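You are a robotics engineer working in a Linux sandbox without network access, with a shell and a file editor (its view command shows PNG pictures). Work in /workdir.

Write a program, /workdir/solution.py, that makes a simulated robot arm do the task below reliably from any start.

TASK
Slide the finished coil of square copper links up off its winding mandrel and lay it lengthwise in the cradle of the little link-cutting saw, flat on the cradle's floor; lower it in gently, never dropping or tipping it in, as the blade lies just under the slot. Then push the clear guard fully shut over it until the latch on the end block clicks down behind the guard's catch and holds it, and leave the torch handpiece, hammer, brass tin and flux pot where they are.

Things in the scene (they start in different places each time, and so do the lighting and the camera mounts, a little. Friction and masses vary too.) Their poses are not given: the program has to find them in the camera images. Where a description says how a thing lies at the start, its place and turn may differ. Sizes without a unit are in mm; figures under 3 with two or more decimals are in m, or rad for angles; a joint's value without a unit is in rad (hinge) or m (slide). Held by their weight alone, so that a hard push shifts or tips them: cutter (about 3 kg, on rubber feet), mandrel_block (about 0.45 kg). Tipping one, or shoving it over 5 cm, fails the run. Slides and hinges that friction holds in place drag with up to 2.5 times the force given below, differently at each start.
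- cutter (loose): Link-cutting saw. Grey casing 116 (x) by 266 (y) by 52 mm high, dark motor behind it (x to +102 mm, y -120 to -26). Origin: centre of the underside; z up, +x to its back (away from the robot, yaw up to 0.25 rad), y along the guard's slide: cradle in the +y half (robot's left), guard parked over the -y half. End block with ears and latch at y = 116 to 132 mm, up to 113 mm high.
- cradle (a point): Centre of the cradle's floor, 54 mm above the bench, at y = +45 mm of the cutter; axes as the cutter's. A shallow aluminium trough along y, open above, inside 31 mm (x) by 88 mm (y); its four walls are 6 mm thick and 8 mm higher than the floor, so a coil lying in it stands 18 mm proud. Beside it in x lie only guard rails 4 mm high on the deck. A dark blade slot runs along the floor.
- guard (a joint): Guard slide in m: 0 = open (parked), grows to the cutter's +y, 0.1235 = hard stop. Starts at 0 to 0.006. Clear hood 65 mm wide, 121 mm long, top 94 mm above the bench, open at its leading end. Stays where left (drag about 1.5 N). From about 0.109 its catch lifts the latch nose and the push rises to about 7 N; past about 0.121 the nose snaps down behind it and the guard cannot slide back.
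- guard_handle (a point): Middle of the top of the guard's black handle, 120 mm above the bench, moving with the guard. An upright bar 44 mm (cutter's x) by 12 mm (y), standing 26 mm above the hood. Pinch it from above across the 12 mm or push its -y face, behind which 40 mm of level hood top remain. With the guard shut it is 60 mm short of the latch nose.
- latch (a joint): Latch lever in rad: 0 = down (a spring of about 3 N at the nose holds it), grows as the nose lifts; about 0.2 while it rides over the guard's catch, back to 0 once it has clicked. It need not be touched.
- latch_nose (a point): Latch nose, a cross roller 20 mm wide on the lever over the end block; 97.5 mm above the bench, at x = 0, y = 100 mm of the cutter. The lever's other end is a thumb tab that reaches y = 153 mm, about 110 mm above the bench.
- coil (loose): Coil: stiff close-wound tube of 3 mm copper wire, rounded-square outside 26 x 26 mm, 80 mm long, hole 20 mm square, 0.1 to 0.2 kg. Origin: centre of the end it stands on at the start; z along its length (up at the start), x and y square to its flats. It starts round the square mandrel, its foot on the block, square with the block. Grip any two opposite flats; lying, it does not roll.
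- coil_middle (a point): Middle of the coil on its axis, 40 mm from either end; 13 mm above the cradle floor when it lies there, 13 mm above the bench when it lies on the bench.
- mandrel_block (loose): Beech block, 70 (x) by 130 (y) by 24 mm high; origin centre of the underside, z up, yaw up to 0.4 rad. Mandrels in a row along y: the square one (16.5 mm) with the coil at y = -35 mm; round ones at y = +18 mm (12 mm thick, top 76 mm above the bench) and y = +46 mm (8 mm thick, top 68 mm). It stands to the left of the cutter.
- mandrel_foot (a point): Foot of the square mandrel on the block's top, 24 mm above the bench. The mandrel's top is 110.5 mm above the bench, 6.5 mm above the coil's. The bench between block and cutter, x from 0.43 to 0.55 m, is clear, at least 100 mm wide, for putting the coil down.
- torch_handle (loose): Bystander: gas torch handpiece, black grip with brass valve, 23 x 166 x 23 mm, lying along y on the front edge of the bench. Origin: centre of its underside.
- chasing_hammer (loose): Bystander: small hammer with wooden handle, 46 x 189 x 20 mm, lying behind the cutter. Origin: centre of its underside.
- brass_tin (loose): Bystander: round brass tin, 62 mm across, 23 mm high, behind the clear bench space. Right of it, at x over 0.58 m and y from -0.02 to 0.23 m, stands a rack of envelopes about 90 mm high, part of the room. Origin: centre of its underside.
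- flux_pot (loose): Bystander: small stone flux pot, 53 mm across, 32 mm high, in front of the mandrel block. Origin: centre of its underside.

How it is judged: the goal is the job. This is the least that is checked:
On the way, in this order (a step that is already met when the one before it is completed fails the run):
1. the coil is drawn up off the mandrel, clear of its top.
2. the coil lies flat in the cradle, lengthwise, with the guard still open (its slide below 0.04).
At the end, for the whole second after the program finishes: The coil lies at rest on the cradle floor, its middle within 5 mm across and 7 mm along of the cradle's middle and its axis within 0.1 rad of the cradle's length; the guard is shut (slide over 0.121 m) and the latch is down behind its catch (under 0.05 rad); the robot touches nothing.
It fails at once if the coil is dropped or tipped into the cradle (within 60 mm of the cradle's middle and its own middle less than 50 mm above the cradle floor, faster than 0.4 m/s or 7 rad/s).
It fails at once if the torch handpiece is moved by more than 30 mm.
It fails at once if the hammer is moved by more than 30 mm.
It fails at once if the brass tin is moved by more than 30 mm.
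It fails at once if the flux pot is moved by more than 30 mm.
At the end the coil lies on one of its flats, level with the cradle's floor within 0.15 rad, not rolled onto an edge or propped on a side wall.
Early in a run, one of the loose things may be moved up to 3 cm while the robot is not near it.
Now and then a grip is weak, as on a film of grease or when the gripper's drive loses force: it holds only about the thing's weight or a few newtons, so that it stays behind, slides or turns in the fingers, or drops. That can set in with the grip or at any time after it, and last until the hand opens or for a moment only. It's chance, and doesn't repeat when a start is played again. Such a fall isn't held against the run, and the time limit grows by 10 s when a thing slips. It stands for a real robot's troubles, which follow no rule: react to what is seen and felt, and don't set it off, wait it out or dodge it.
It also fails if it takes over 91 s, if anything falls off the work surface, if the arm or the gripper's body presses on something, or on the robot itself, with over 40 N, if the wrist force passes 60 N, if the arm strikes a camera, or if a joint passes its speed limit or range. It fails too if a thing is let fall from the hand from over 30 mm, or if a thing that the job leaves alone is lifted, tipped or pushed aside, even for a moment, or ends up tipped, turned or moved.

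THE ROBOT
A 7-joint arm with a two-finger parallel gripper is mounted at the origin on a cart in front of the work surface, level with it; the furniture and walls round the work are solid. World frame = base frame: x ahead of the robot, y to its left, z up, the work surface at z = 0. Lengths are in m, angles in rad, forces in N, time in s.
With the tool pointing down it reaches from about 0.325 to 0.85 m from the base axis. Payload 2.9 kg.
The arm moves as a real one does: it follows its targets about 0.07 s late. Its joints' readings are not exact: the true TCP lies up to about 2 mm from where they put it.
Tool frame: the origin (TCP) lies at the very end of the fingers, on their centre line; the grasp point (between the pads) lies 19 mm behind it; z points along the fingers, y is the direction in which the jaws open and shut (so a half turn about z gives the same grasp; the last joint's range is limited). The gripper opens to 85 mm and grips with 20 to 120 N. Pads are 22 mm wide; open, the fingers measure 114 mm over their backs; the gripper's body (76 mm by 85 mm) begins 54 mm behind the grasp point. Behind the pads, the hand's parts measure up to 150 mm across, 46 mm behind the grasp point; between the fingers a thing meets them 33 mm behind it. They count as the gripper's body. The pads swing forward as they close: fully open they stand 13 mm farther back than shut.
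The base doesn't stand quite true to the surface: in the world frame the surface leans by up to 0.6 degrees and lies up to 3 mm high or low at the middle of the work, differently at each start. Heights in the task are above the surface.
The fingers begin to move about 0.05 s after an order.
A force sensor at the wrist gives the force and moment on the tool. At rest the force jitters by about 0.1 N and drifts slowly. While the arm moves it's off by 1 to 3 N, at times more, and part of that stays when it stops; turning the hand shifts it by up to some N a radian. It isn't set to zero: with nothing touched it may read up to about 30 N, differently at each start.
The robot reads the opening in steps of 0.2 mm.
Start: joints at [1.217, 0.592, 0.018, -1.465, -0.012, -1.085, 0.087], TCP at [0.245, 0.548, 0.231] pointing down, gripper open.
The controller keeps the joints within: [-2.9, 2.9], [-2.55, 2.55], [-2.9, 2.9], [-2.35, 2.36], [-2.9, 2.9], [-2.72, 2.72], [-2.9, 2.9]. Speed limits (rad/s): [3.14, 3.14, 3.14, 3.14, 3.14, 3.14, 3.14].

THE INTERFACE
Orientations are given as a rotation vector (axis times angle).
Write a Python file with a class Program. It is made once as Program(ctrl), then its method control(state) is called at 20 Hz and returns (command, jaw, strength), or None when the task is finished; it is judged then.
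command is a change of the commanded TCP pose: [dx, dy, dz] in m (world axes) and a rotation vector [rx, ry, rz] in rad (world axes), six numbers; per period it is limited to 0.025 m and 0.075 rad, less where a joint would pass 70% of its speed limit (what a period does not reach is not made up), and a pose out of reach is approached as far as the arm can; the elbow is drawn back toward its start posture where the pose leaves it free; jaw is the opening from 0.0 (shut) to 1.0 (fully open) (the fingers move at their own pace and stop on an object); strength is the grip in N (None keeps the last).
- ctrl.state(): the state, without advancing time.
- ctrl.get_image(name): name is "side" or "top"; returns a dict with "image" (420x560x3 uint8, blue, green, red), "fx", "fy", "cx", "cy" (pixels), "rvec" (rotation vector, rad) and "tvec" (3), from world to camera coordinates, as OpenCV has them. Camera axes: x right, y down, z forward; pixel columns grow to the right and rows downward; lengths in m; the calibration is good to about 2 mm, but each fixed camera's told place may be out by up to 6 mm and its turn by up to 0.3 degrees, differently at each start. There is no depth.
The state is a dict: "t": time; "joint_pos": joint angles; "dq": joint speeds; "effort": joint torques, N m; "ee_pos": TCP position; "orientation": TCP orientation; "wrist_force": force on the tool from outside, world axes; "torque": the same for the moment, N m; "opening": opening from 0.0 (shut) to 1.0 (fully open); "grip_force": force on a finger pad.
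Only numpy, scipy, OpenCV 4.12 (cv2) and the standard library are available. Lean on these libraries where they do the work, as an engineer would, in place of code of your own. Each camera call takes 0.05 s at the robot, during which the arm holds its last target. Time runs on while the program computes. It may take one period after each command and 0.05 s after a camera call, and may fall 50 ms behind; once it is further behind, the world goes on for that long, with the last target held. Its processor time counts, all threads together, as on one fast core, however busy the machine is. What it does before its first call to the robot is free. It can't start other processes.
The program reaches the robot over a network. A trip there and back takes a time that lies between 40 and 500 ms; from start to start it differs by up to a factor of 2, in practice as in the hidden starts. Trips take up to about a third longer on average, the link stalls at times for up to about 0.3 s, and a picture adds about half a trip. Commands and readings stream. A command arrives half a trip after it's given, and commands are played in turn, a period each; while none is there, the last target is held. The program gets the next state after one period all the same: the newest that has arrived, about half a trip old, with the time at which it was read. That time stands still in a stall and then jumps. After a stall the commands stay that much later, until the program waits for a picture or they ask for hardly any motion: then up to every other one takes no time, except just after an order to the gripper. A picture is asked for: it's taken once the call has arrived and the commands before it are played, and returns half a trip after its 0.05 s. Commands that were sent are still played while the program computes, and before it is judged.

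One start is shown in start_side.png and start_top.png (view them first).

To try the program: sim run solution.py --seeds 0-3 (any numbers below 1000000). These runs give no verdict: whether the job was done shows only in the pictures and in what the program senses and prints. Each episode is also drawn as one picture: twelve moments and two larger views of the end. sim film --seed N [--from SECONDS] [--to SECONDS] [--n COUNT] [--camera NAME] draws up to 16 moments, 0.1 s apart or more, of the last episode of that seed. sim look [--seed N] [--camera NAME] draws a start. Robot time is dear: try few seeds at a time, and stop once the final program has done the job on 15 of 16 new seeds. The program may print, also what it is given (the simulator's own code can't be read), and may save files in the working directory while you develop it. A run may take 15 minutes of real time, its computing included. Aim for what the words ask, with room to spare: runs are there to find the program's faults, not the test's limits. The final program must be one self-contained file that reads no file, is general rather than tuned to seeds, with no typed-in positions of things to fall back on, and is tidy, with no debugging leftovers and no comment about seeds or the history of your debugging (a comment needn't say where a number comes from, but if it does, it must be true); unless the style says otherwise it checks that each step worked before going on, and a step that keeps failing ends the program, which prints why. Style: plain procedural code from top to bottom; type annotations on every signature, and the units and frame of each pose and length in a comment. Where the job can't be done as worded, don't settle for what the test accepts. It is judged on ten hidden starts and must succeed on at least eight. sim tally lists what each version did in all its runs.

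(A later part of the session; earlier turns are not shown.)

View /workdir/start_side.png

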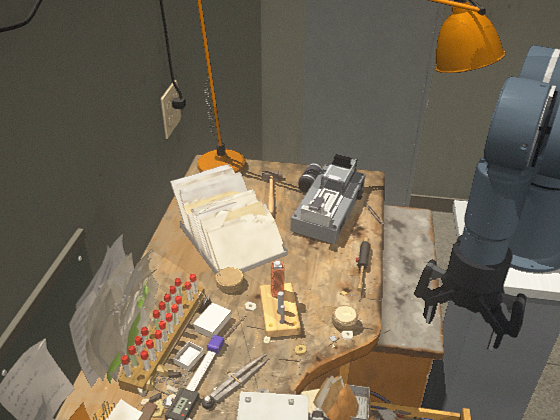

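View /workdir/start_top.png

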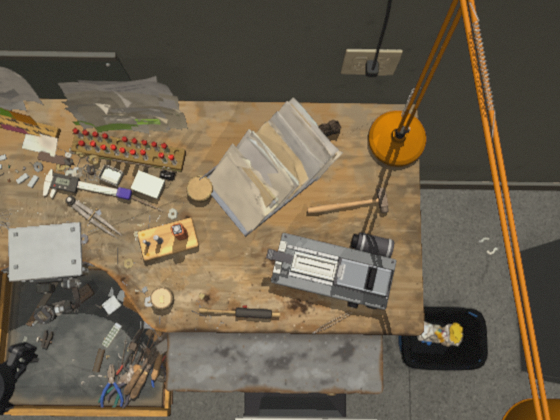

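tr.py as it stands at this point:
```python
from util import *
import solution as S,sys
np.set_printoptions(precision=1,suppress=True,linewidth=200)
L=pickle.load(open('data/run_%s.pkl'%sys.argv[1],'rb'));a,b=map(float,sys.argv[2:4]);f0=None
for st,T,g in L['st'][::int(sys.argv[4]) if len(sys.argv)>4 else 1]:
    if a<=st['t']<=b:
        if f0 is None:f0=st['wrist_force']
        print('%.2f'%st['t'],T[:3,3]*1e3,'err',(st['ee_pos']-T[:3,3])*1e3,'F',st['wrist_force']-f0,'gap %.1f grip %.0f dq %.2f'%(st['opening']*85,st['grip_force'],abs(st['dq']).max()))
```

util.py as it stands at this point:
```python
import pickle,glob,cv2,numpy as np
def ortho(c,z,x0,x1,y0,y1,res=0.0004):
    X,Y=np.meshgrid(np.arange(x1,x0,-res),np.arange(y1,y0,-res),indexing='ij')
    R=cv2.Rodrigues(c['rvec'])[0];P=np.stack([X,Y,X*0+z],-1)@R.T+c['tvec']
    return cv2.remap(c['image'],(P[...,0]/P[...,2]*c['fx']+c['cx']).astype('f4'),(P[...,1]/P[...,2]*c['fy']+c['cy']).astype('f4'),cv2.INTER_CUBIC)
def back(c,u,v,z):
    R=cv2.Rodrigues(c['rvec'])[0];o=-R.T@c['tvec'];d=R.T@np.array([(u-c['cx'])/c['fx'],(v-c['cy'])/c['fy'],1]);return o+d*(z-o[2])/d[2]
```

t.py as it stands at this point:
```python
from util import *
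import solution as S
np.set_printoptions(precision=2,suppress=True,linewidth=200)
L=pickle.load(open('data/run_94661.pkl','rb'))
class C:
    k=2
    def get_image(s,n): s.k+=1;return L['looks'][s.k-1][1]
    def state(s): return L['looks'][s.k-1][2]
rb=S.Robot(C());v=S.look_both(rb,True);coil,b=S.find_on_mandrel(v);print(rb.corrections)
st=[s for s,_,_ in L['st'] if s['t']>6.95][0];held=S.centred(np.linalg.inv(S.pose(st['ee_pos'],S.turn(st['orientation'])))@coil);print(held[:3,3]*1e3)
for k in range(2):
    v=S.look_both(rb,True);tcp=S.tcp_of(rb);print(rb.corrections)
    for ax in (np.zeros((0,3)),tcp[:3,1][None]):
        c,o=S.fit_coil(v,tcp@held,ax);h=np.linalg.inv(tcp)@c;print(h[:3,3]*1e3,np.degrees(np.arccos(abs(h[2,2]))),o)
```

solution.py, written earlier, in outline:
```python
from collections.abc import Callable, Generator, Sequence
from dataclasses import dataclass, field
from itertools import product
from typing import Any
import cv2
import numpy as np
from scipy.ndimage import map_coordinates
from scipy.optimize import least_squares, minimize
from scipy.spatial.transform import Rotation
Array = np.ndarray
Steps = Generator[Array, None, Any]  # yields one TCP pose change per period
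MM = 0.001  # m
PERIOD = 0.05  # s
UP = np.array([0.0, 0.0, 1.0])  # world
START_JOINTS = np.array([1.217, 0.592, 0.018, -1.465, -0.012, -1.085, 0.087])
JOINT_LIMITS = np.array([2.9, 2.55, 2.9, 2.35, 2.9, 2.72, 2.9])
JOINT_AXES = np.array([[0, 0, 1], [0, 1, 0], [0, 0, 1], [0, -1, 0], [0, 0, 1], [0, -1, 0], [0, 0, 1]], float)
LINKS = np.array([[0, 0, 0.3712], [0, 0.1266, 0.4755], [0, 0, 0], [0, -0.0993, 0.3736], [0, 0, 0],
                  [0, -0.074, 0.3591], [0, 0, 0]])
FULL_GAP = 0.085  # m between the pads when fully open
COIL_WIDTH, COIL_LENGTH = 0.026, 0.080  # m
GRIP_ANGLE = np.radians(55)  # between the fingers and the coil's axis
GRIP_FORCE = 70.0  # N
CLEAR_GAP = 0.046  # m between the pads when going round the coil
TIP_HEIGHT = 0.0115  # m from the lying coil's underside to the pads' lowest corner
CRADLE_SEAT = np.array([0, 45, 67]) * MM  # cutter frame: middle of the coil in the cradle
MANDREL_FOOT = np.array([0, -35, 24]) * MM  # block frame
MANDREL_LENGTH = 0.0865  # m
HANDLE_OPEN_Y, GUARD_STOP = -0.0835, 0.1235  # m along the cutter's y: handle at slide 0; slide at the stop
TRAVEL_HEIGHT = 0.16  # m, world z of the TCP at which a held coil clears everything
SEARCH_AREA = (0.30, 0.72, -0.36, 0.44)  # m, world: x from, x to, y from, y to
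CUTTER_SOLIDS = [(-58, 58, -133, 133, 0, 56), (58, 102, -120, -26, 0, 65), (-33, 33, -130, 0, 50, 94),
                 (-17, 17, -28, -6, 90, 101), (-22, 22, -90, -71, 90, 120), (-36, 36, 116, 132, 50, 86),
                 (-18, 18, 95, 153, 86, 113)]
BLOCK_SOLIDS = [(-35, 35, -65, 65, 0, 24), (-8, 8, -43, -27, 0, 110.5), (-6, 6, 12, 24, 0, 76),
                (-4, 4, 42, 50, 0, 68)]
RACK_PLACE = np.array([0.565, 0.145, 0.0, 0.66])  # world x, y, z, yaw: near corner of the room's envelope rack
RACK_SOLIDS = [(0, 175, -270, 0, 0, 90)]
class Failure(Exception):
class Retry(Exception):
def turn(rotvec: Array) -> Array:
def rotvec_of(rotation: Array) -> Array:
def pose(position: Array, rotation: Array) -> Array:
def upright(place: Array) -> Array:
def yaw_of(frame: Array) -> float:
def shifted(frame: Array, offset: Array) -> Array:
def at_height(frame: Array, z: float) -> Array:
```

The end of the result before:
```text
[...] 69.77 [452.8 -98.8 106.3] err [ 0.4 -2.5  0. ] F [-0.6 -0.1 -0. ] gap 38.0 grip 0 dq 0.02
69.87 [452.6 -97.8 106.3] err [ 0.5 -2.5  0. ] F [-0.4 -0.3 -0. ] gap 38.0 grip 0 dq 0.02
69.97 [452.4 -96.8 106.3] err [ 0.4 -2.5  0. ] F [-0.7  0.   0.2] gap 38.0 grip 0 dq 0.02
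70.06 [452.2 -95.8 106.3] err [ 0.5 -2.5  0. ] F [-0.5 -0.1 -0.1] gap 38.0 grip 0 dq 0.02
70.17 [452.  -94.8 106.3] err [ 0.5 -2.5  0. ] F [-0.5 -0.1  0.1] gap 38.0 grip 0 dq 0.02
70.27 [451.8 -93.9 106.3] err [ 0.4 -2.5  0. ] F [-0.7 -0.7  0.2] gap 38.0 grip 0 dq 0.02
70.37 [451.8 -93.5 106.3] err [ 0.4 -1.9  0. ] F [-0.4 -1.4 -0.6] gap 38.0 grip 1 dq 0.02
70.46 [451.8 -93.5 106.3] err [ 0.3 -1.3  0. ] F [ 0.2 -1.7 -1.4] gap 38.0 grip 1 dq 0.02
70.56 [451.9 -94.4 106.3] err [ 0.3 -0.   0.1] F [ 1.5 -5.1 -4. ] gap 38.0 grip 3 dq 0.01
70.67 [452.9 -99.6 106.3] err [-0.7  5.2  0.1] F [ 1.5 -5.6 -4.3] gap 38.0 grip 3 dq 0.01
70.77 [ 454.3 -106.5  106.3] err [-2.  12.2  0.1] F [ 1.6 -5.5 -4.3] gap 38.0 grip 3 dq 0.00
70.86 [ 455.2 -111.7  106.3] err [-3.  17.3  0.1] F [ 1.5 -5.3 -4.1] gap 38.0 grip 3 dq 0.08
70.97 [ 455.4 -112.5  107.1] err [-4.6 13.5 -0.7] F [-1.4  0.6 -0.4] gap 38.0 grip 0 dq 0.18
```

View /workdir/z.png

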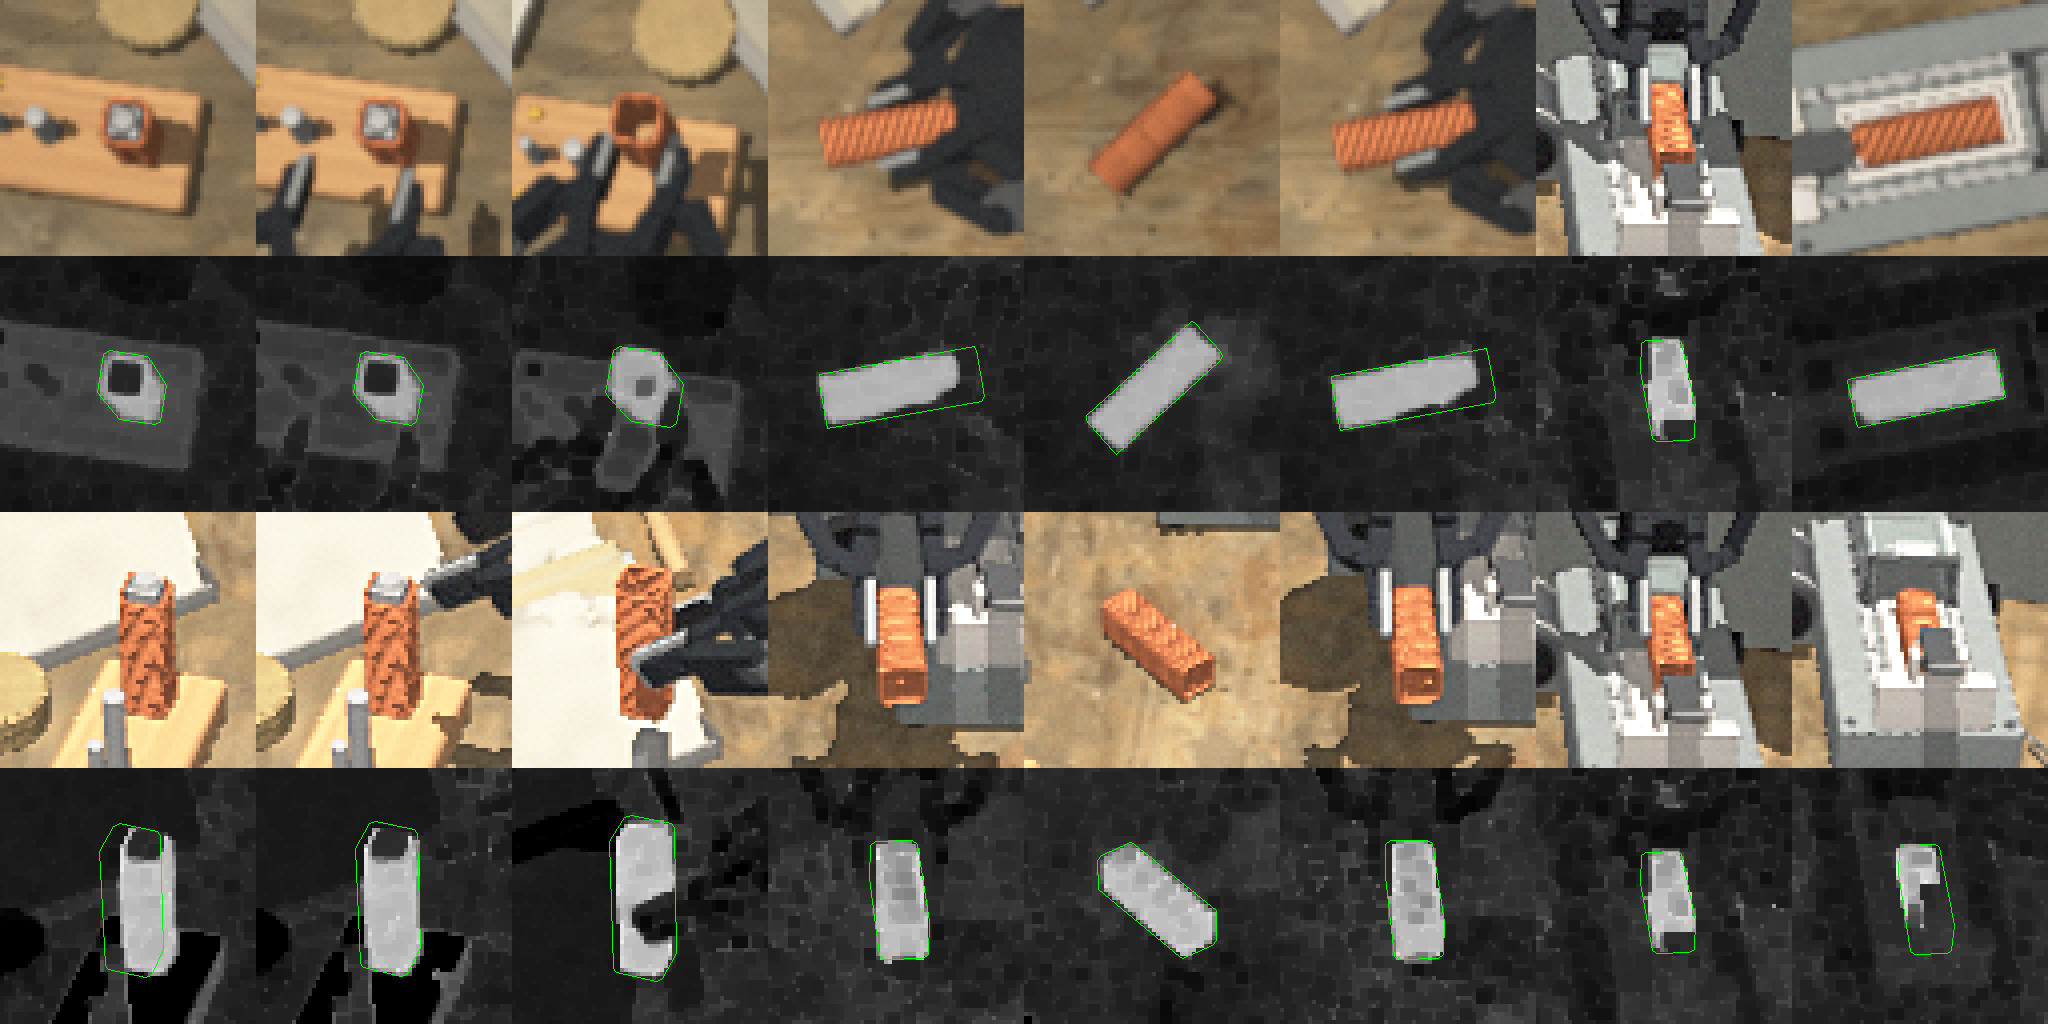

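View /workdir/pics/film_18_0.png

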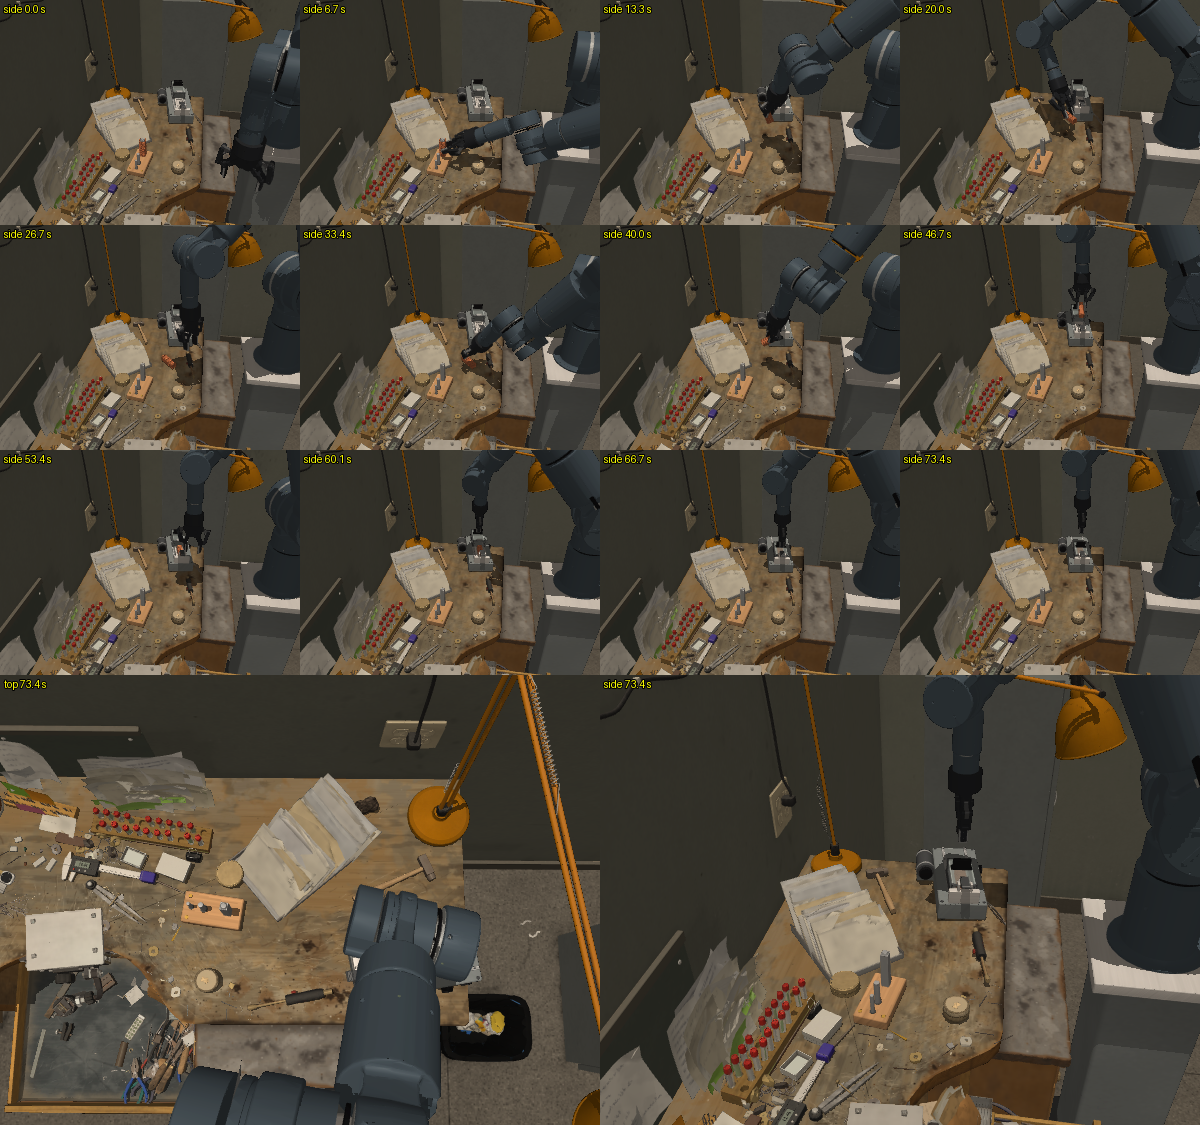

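```bash
cd /workdir; python3 tr.py 94661 7 45 6 | cut -c1-75,95-140; cat > t.py <<'E'
from util import *
import solution as S
from itertools import product
np.set_printoptions(precision=2,suppress=True,linewidth=200)
L=pickle.load(open('data/run_94661.pkl','rb'));last={e[0]:e for e in L['ev']}
for n,e in last.items():
    if len(e[3])<2 or n<7: continue
    vs=[]
    for k in (0,1):
        _,sh,st=L['looks'][n-2+k];v=S.make_view(sh,np.zeros(2));v.centre=e[3][k];S.hide_robot(v,st['joint_pos'],st['opening']*.085);vs.append(v)
    for k in (0,1):
        px,cop,w=S.copper_patch(vs[k],e[2][:3,3],vs[k].hidden)
        def f(p):
            S.COIL_CORNERS=np.array([(sx*x,sy*y,z) for x,y in ((p[0],p[0]-2.5),(p[0]-2.5,p[0])) for sx,sy,z in product((-1,1),(-1,1),(-p[1],p[1]))])*1e-3
            return (S.coil_cover(vs[k],e[2],px-p[2:])-cop)*w
        print(n,k,S.least_squares(f,[13,40,0,0]).x)
E
python3 t.py
```

```text
7.03 [570.7 253.1  59.7] err [ 0.4 -0.8  0.1] F [0. 0. 0.] gap 23.9 grip 73
7.34 [570.7 253.1  61.8] err [ 0.9 -1.  -2.1] F [0.  1.5 2.2] gap 23.9 grip
7.64 [570.7 253.1  67.8] err [ 0.4  0.7 -7.3] F [  2.3  -0.  -10.5] gap 23.
7.94 [570.7 253.1  76.9] err [ 0.5  5.4 -9.9] F [  2.4  -0.3 -10. ] gap 23.
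8.24 [570.7 253.1  88.1] err [ 0.3  0.8 -9.2] F [  2.4   1.  -10. ] gap 23.
8.54 [570.7 253.1 100.8] err [ 0.7 -1.1 -9.5] F [  2.6   1.1 -10.4] gap 23.
8.84 [570.7 253.1 114.2] err [ 0.9 -2.4 -9.7] F [  2.2  -0.1 -10.2] gap 23.
9.13 [570.7 253.1 127.4] err [ 0.1 -0.4 -9.9] F [ 2.4 -0.2 -9.8] gap 23.9 g
9.43 [570.7 253.1 139.7] err [ 0.   0.  -9.1] F [ 2.2 -0.  -9.8] gap 23.9 g
9.74 [570.7 253.1 150.3] err [ 0.   0.1 -7.4] F [  2.2  -0.2 -10.1] gap 23.
10.03 [570.7 253.1 158.4] err [ 0.   0.1 -5.7] F [  2.3   0.4 -10.5] gap 23
10.33 [570.7 253.1 163.2] err [ 0.   0.1 -3.2] F [  2.5  -0.2 -10.2] gap 23
10.63 [570.2 252.4 164.2] err [ 0.6  0.8 -0.3] F [ 2.5 -0.4 -9.8] gap 23.9 
11.38 [550.2 227.8 163.2] err [16.8 23.3  2.1] F [  2.6   0.5 -10. ] gap 23
11.68 [516.3 186.1 161.5] err [21.3 25.4  4.6] F [ 2.5 -2.4 -9.8] gap 23.9 
11.97 [489.3 152.9 160.2] err [15.  18.4  5.4] F [  3.3  -2.5 -11.7] gap 23
12.27 [485.  147.5 160. ] err [-3.2 -4.7  3.2] F [  2.7  -2.9 -12.1] gap 23
12.57 [485.  147.5 160. ] err [-3.  -0.9  0.5] F [  3.   -2.4 -12.1] gap 23
12.87 [485.  147.5 160. ] err [1.3 1.8 1.2] F [  2.9  -2.9 -11.9] gap 23.9 
13.18 [485.  147.5 160. ] err [0.2 0.3 0.3] F [  3.2  -2.8 -11.8] gap 23.9 
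13.47 [485.  147.5 160. ] err [0.1 0.2 0.2] F [  2.9  -2.9 -11.8] gap 23.9 
13.77 [485.  147.5 160. ] err [0.1 0.2 0.2] F [  3.   -2.8 -11.7] gap 23.9 
14.07 [485.  147.5 160. ] err [0.1 0.1 0.1] F [  3.1  -2.8 -11.9] gap 23.9 
14.38 [485.  147.5 160. ] err [0.1 0.1 0.1] F [  3.   -2.8 -11.6] gap 23.9 
14.68 [485.  147.5 160. ] err [-0.  0. -0.] F [  3.   -2.9 -11.9] gap 23.9 
14.97 [485.  147.5 160. ] err [-0.  0.  0.] F [  3.   -2.9 -11.9] gap 23.9 
15.28 [485.  147.5 160. ] err [-0. -0. -0.] F [  3.1  -3.  -11.8] gap 23.9 
15.79 [485.  146.5 160. ] err [-0.1  1.1  0.1] F [  3.3  -2.7 -12. ] gap 23
16.09 [485.  139.8 160. ] err [-0.2  5.4 -1.7] F [  3.   -2.3 -12.2] gap 23
16.39 [485.  130.1 160. ] err [4.2 7.3 2. ] F [  2.2  -4.1 -12.3] gap 23.9 
16.69 [485.  121.3 160. ] err [-0.   0.7  2.9] F [  0.5  -3.3 -14.4] gap 23
16.99 [485.  117.5 160. ] err [-0.  -5.5  1.2] F [  1.5  -4.4 -15.5] gap 23
17.28 [485.  117.5 160. ] err [-0.3 -3.4  0.4] F [  1.1  -3.5 -15.8] gap 23
18.12 [484.2 117.  160. ] err [ 0.7  0.9 -0. ] F [  1.2  -3.3 -16.1] gap 23
18.41 [482.3 115.6 160. ] err [ 2.5 -3.5  0.6] F [  1.2  -3.6 -15.2] gap 23
18.72 [481.3 114.8 160. ] err [ 1.8 -3.2 -0.4] F [  2.4  -2.5 -15.6] gap 23
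19.02 [481.3 114.8 157. ] err [ 0.6 -2.   1.7] F [  2.4  -2.8 -15.6] gap 23
19.31 [481.3 114.8 148.8] err [-0.  -0.8  9.6] F [  2.1  -2.2 -15.8] gap 23
19.62 [481.3 114.8 136.4] err [ 0.6  0.1 10.2] F [  2.5  -2.1 -15.8] gap 23
19.92 [481.3 114.8 121.1] err [ 0.1  0.3 11.6] F [  2.5  -2.6 -15.4] gap 23
20.22 [481.3 114.8 104. ] err [-0.1  0.6 12.6] F [  2.   -2.5 -15.5] gap 23
20.52 [481.3 114.8  86.3] err [-0.2  1.  12.9] F [  2.   -2.4 -15.5] gap 23
20.81 [481.3 114.8  69. ] err [-0.3  1.5 12.9] F [  1.9  -2.5 -15.6] gap 23
21.12 [481.3 114.8  53.3] err [-0.   0.2 11.1] F [  2.8  -2.  -15.8] gap 23
21.42 [481.3 114.8  40.4] err [-0.  0.  9.] F [  2.6  -1.8 -15.3] gap 23.9 
21.72 [481.3 114.8  31.4] err [-0.5  0.   6. ] F [  2.5  -2.2 -15.7] gap 23
22.02 [481.3 114.8  27.5] err [-0.8  0.   2.2] F [  2.5  -2.1 -15.8] gap 23
22.31 [481.3 114.8  27.4] err [-0.7  0.  -0.2] F [  2.4  -2.1 -15.8] gap 23
22.62 [481.3 114.8  25.3] err [-0.2 -0.   1.7] F [  2.2  -2.2 -15.6] gap 23
22.91 [481.3 114.8  23.2] err [-0.4  0.   1.4] F [  2.3  -1.9 -15.4] gap 23
23.22 [481.3 114.8  21.1] err [-0.3 -0.   1.5] F [  2.3  -2.1 -15.6] gap 23
23.52 [481.3 114.8  19. ] err [-0.4  0.1  1.4] F [  2.3  -1.8 -15.6] gap 23
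23.81 [481.3 114.8  20.1] err [-0.4  0.1 -0.1] F [ 4.6 -3.4 -1.6] gap 23.9 
24.12 [481.3 114.8  20.1] err [-1.1  0.5 -1. ] F [  2.1  -1.8 -14.7] gap 35
24.41 [481.3 114.8  26.6] err [-0.6  0.2 -7.2] F [  2.6  -2.3 -14.1] gap 46
24.72 [481.3 114.8  49.2] err [  2.9  -0.5 -22.7] F [  2.3  -2.6 -15.5] gap0
25.02 [481.3 114.8  68.9] err [  2.9  -0.4 -17.2] F [  3.2  -2.5 -14.5] gap6
25.32 [481.3 114.8 117.9] err [ -3.5  -0.9 -38.2] F [  2.4  -3.3 -14.5] gap4
25.62 [481.3 114.8 156.6] err [ -2.8   1.5 -23.3] F [  3.   -3.1 -13.5] gap6
25.92 [473.  125.2 162.9] err [ 7.4 -9.1  0.4] F [  3.   -2.5 -12.4] gap 46
26.21 [436.9 170.6 175.6] err [ 27.9 -38.4 -13.7] F [  3.2  -3.7 -14.1] gap1
26.52 [387.1 233.1 193. ] err [ 36.3 -47.6 -14.1] F [  3.5  -1.7 -13.1] gap1
26.81 [340.  292.2 209.5] err [ 34.  -44.7 -12.3] F [  2.5  -2.3 -13.1] gap0
26.92 [312.2 327.3 219.2] err [ 44.1 -57.5 -15.7] F [  3.4  -1.1 -12.9] gap5
27.42 [310. 330. 220.] err [  8.4 -11.7  -5.6] F [  3.3  -0.8 -11.6] gap 46
27.71 [310. 330. 220.] err [ 0.9 -1.7 -0.3] F [  3.6  -1.4 -12. ] gap 46.0 
28.02 [310. 330. 220.] err [1.5 0.1 3.1] F [  3.6  -1.3 -12.1] gap 46.0 gri
29.32 [323.2 313.6 215.6] err [-13.1  16.4   4.4] F [  4.   -1.2 -11.9] gap3
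29.62 [364.4 262.4 201.7] err [-35.6  47.   13.4] F [  2.9   0.7 -12.9] gap3
29.93 [417. 197. 184.] err [-40.7  51.2  13.8] F [  4.3  -1.1 -12.9] gap 46
30.15 [463.9 138.7 168.3] err [-47.4  58.9  15.7] F [  2.5  -2.5 -11.1] gap1
30.53 [487.9 108.8 160.2] err [-37.9  44.5  11.4] F [  2.2  -1.6 -10.5] gap1
30.83 [488.5 108.1 140.7] err [-4.5  2.7 18.3] F [  4.   -3.1 -11.6] gap 46
31.13 [488.5 108.1  94.1] err [10.2  0.5 62.6] F [ 4.1 -3.1 -9.1] gap 46.0 
31.43 [488.5 108.1  67.7] err [ 7.9  3.4 41.2] F [ 2.4 -3.9 -9.3] gap 46.0 
31.73 [488.5 108.1  67.7] err [ 3.4  2.8 -1.9] F [  2.   -2.1 -10.4] gap 46
32.02 [488.5 108.1  67.7] err [ 3.2  1.  -1.2] F [ 2.9 -1.9 -9.2] gap 46.0 
32.33 [488.5 108.1  67.7] err [ 1.4  1.5 -0. ] F [ 2.4 -2.8 -9.8] gap 46.0 
32.63 [488.5 108.1  61.4] err [0.8 1.3 6.7] F [ 2.9 -2.9 -9.8] gap 46.0 gri
32.93 [488.5 108.1  47.7] err [-0.8 -0.4 20.5] F [ 2.7 -2.7 -9.1] gap 46.0 
33.23 [488.5 108.1  47.7] err [-1.4 -1.6  1.5] F [  3.4  -2.1 -11. ] gap 46
33.53 [488.5 108.1  46.7] err [-0.8  0.   0.8] F [ 2.6 -2.4 -9.4] gap 46.0 
33.83 [488.5 108.1  40.7] err [-0.3 -0.3  6.4] F [ 3.  -2.7 -9.4] gap 46.0 
34.12 [488.5 108.1  37.5] err [0.8 1.5 6.3] F [ 2.7 -2.6 -9.5] gap 46.0 gri
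34.42 [488.5 108.1  32.2] err [-0.1  0.1  7. ] F [ 2.9 -2.9 -9.5] gap 46.0 
34.73 [488.5 108.1  26.7] err [-0.2  0.5  6.1] F [ 2.8 -2.3 -9.4] gap 46.0 
35.02 [488.5 108.1  21.7] err [0.1 0.1 6.7] F [ 2.8 -2.5 -9.9] gap 46.0 gri
35.33 [488.5 108.1  21.7] err [-0.  -0.1  1.1] F [ 2.6 -2.7 -9.3] gap 46.0 
35.63 [488.5 108.1  21.7] err [-0.1  0.1 -0.5] F [ 2.7 -2.9 -9.7] gap 46.0 
35.93 [488.5 108.1  21.7] err [ 0.3  0.5 -0.3] F [ 1.7 -1.9 -3.3] gap 23.7 
36.23 [488.5 108.1  29. ] err [ 0.2  0.5 -7.7] F [ 2.9 -4.  -2.7] gap 23.7 
36.53 [488.5 108.1  58.2] err [  0.2   0.6 -36.9] F [ 3.1 -4.1 -1.3] gap 23
36.83 [488.5 108.1  74.1] err [  3.4   1.3 -25.3] F [  3.3  -2.5 -10.2] gap29
37.12 [488.5 108.1 119. ] err [  0.2   1.1 -52.5] F [  2.   -2.6 -11.6] gap38
37.43 [488.5 108.1 156.6] err [ -5.3  -4.9 -49.4] F [  2.5  -3.6 -12.1] gap99
37.73 [488.3 109.7 160. ] err [-4.2 -7.5 -7.3] F [  3.4  -3.6 -11.3] gap 23
38.02 [487.6 116.6 160. ] err [-2.7 -9.1  1. ] F [  1.4  -2.3 -12.6] gap 23
38.33 [486.6 126.2 160. ] err [  0.8 -16.6  -0.6] F [  4.3  -2.5 -12. ] gap57
38.62 [485.6 135.3 160. ] err [  1.1 -17.   -0.9] F [  3.6  -0.9 -13.3] gap74
38.93 [485.  140.7 160. ] err [  1.9 -11.9  -0.8] F [  3.7   1.  -13. ] gap67
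39.23 [485.  141.1 160. ] err [ 3.2 -3.3 -0.6] F [  2.4   2.4 -13.6] gap 23
39.53 [485.  141.1 160. ] err [ 1.6  3.1 -0.2] F [  2.9   2.6 -13.6] gap 23
39.83 [485.  141.1 160. ] err [-1.5 -0.8  1.6] F [  3.    2.  -13.1] gap 23
40.49 [485.  140.6 160. ] err [-1.1 -0.8 -0. ] F [  2.9   2.  -13.6] gap 23
40.80 [485.  136.8 160. ] err [ 0.7  3.6 -3.2] F [  1.9   1.9 -14. ] gap 23
41.09 [485.  130.8 160. ] err [ 2.1  6.7 -2. ] F [  1.9   2.6 -12.9] gap 23
41.39 [485.  123.7 160. ] err [ 6.6  8.9 -0.6] F [  1.3   3.7 -12.8] gap 23
41.69 [485.  117.2 160. ] err [ 1.5  3.8 -0.4] F [ -0.5   2.7 -12.2] gap 23
42.00 [485.  112.5 160. ] err [ 3.   0.7 -0.8] F [ -0.8   3.  -11.9] gap 23
42.29 [485.  111.1 160. ] err [ 2.6 -2.3 -2.8] F [ -1.6   2.5 -11.1] gap 23
42.59 [485.  111.1 160. ] err [ 1.9 -2.6 -1. ] F [ -2.    1.8 -11.1] gap 23
42.89 [485.  111.1 160. ] err [ 0.7 -0.7  0.2] F [ -2.    2.9 -11.1] gap 23
43.19 [485.  111.1 160. ] err [ 0.1 -0.  -0.1] F [ -2.1   2.8 -11. ] gap 23
43.49 [485.  111.1 160. ] err [ 0.   0.  -0.1] F [ -2.1   2.7 -11. ] gap 23
43.79 [485.  111.1 160. ] err [-0.   0.1 -0.1] F [ -2.1   2.7 -11. ] gap 23
44.09 [485.  111.1 160. ] err [-0.   0.1 -0. ] F [ -2.1   2.8 -11.1] gap 23
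44.40 [485.  111.1 160. ] err [-0.   0.1 -0. ] F [ -2.1   2.7 -11. ] gap 23
9 0 [12.59 35.24 -2.35  0.21]
9 1 [13.1  39.56 -0.04  0.01]
11 0 [12.43 38.65 -0.1   0.08]
11 1 [12.22 38.83  0.3  -0.  ]
14 0 [12.24 37.01 -1.5   0.17]
14 1 [12.99 39.75  0.02 -0.05]
17 0 [12.04 39.39  0.32 -0.06]
17 1 [11.44 16.03 -2.22 -6.28]
```

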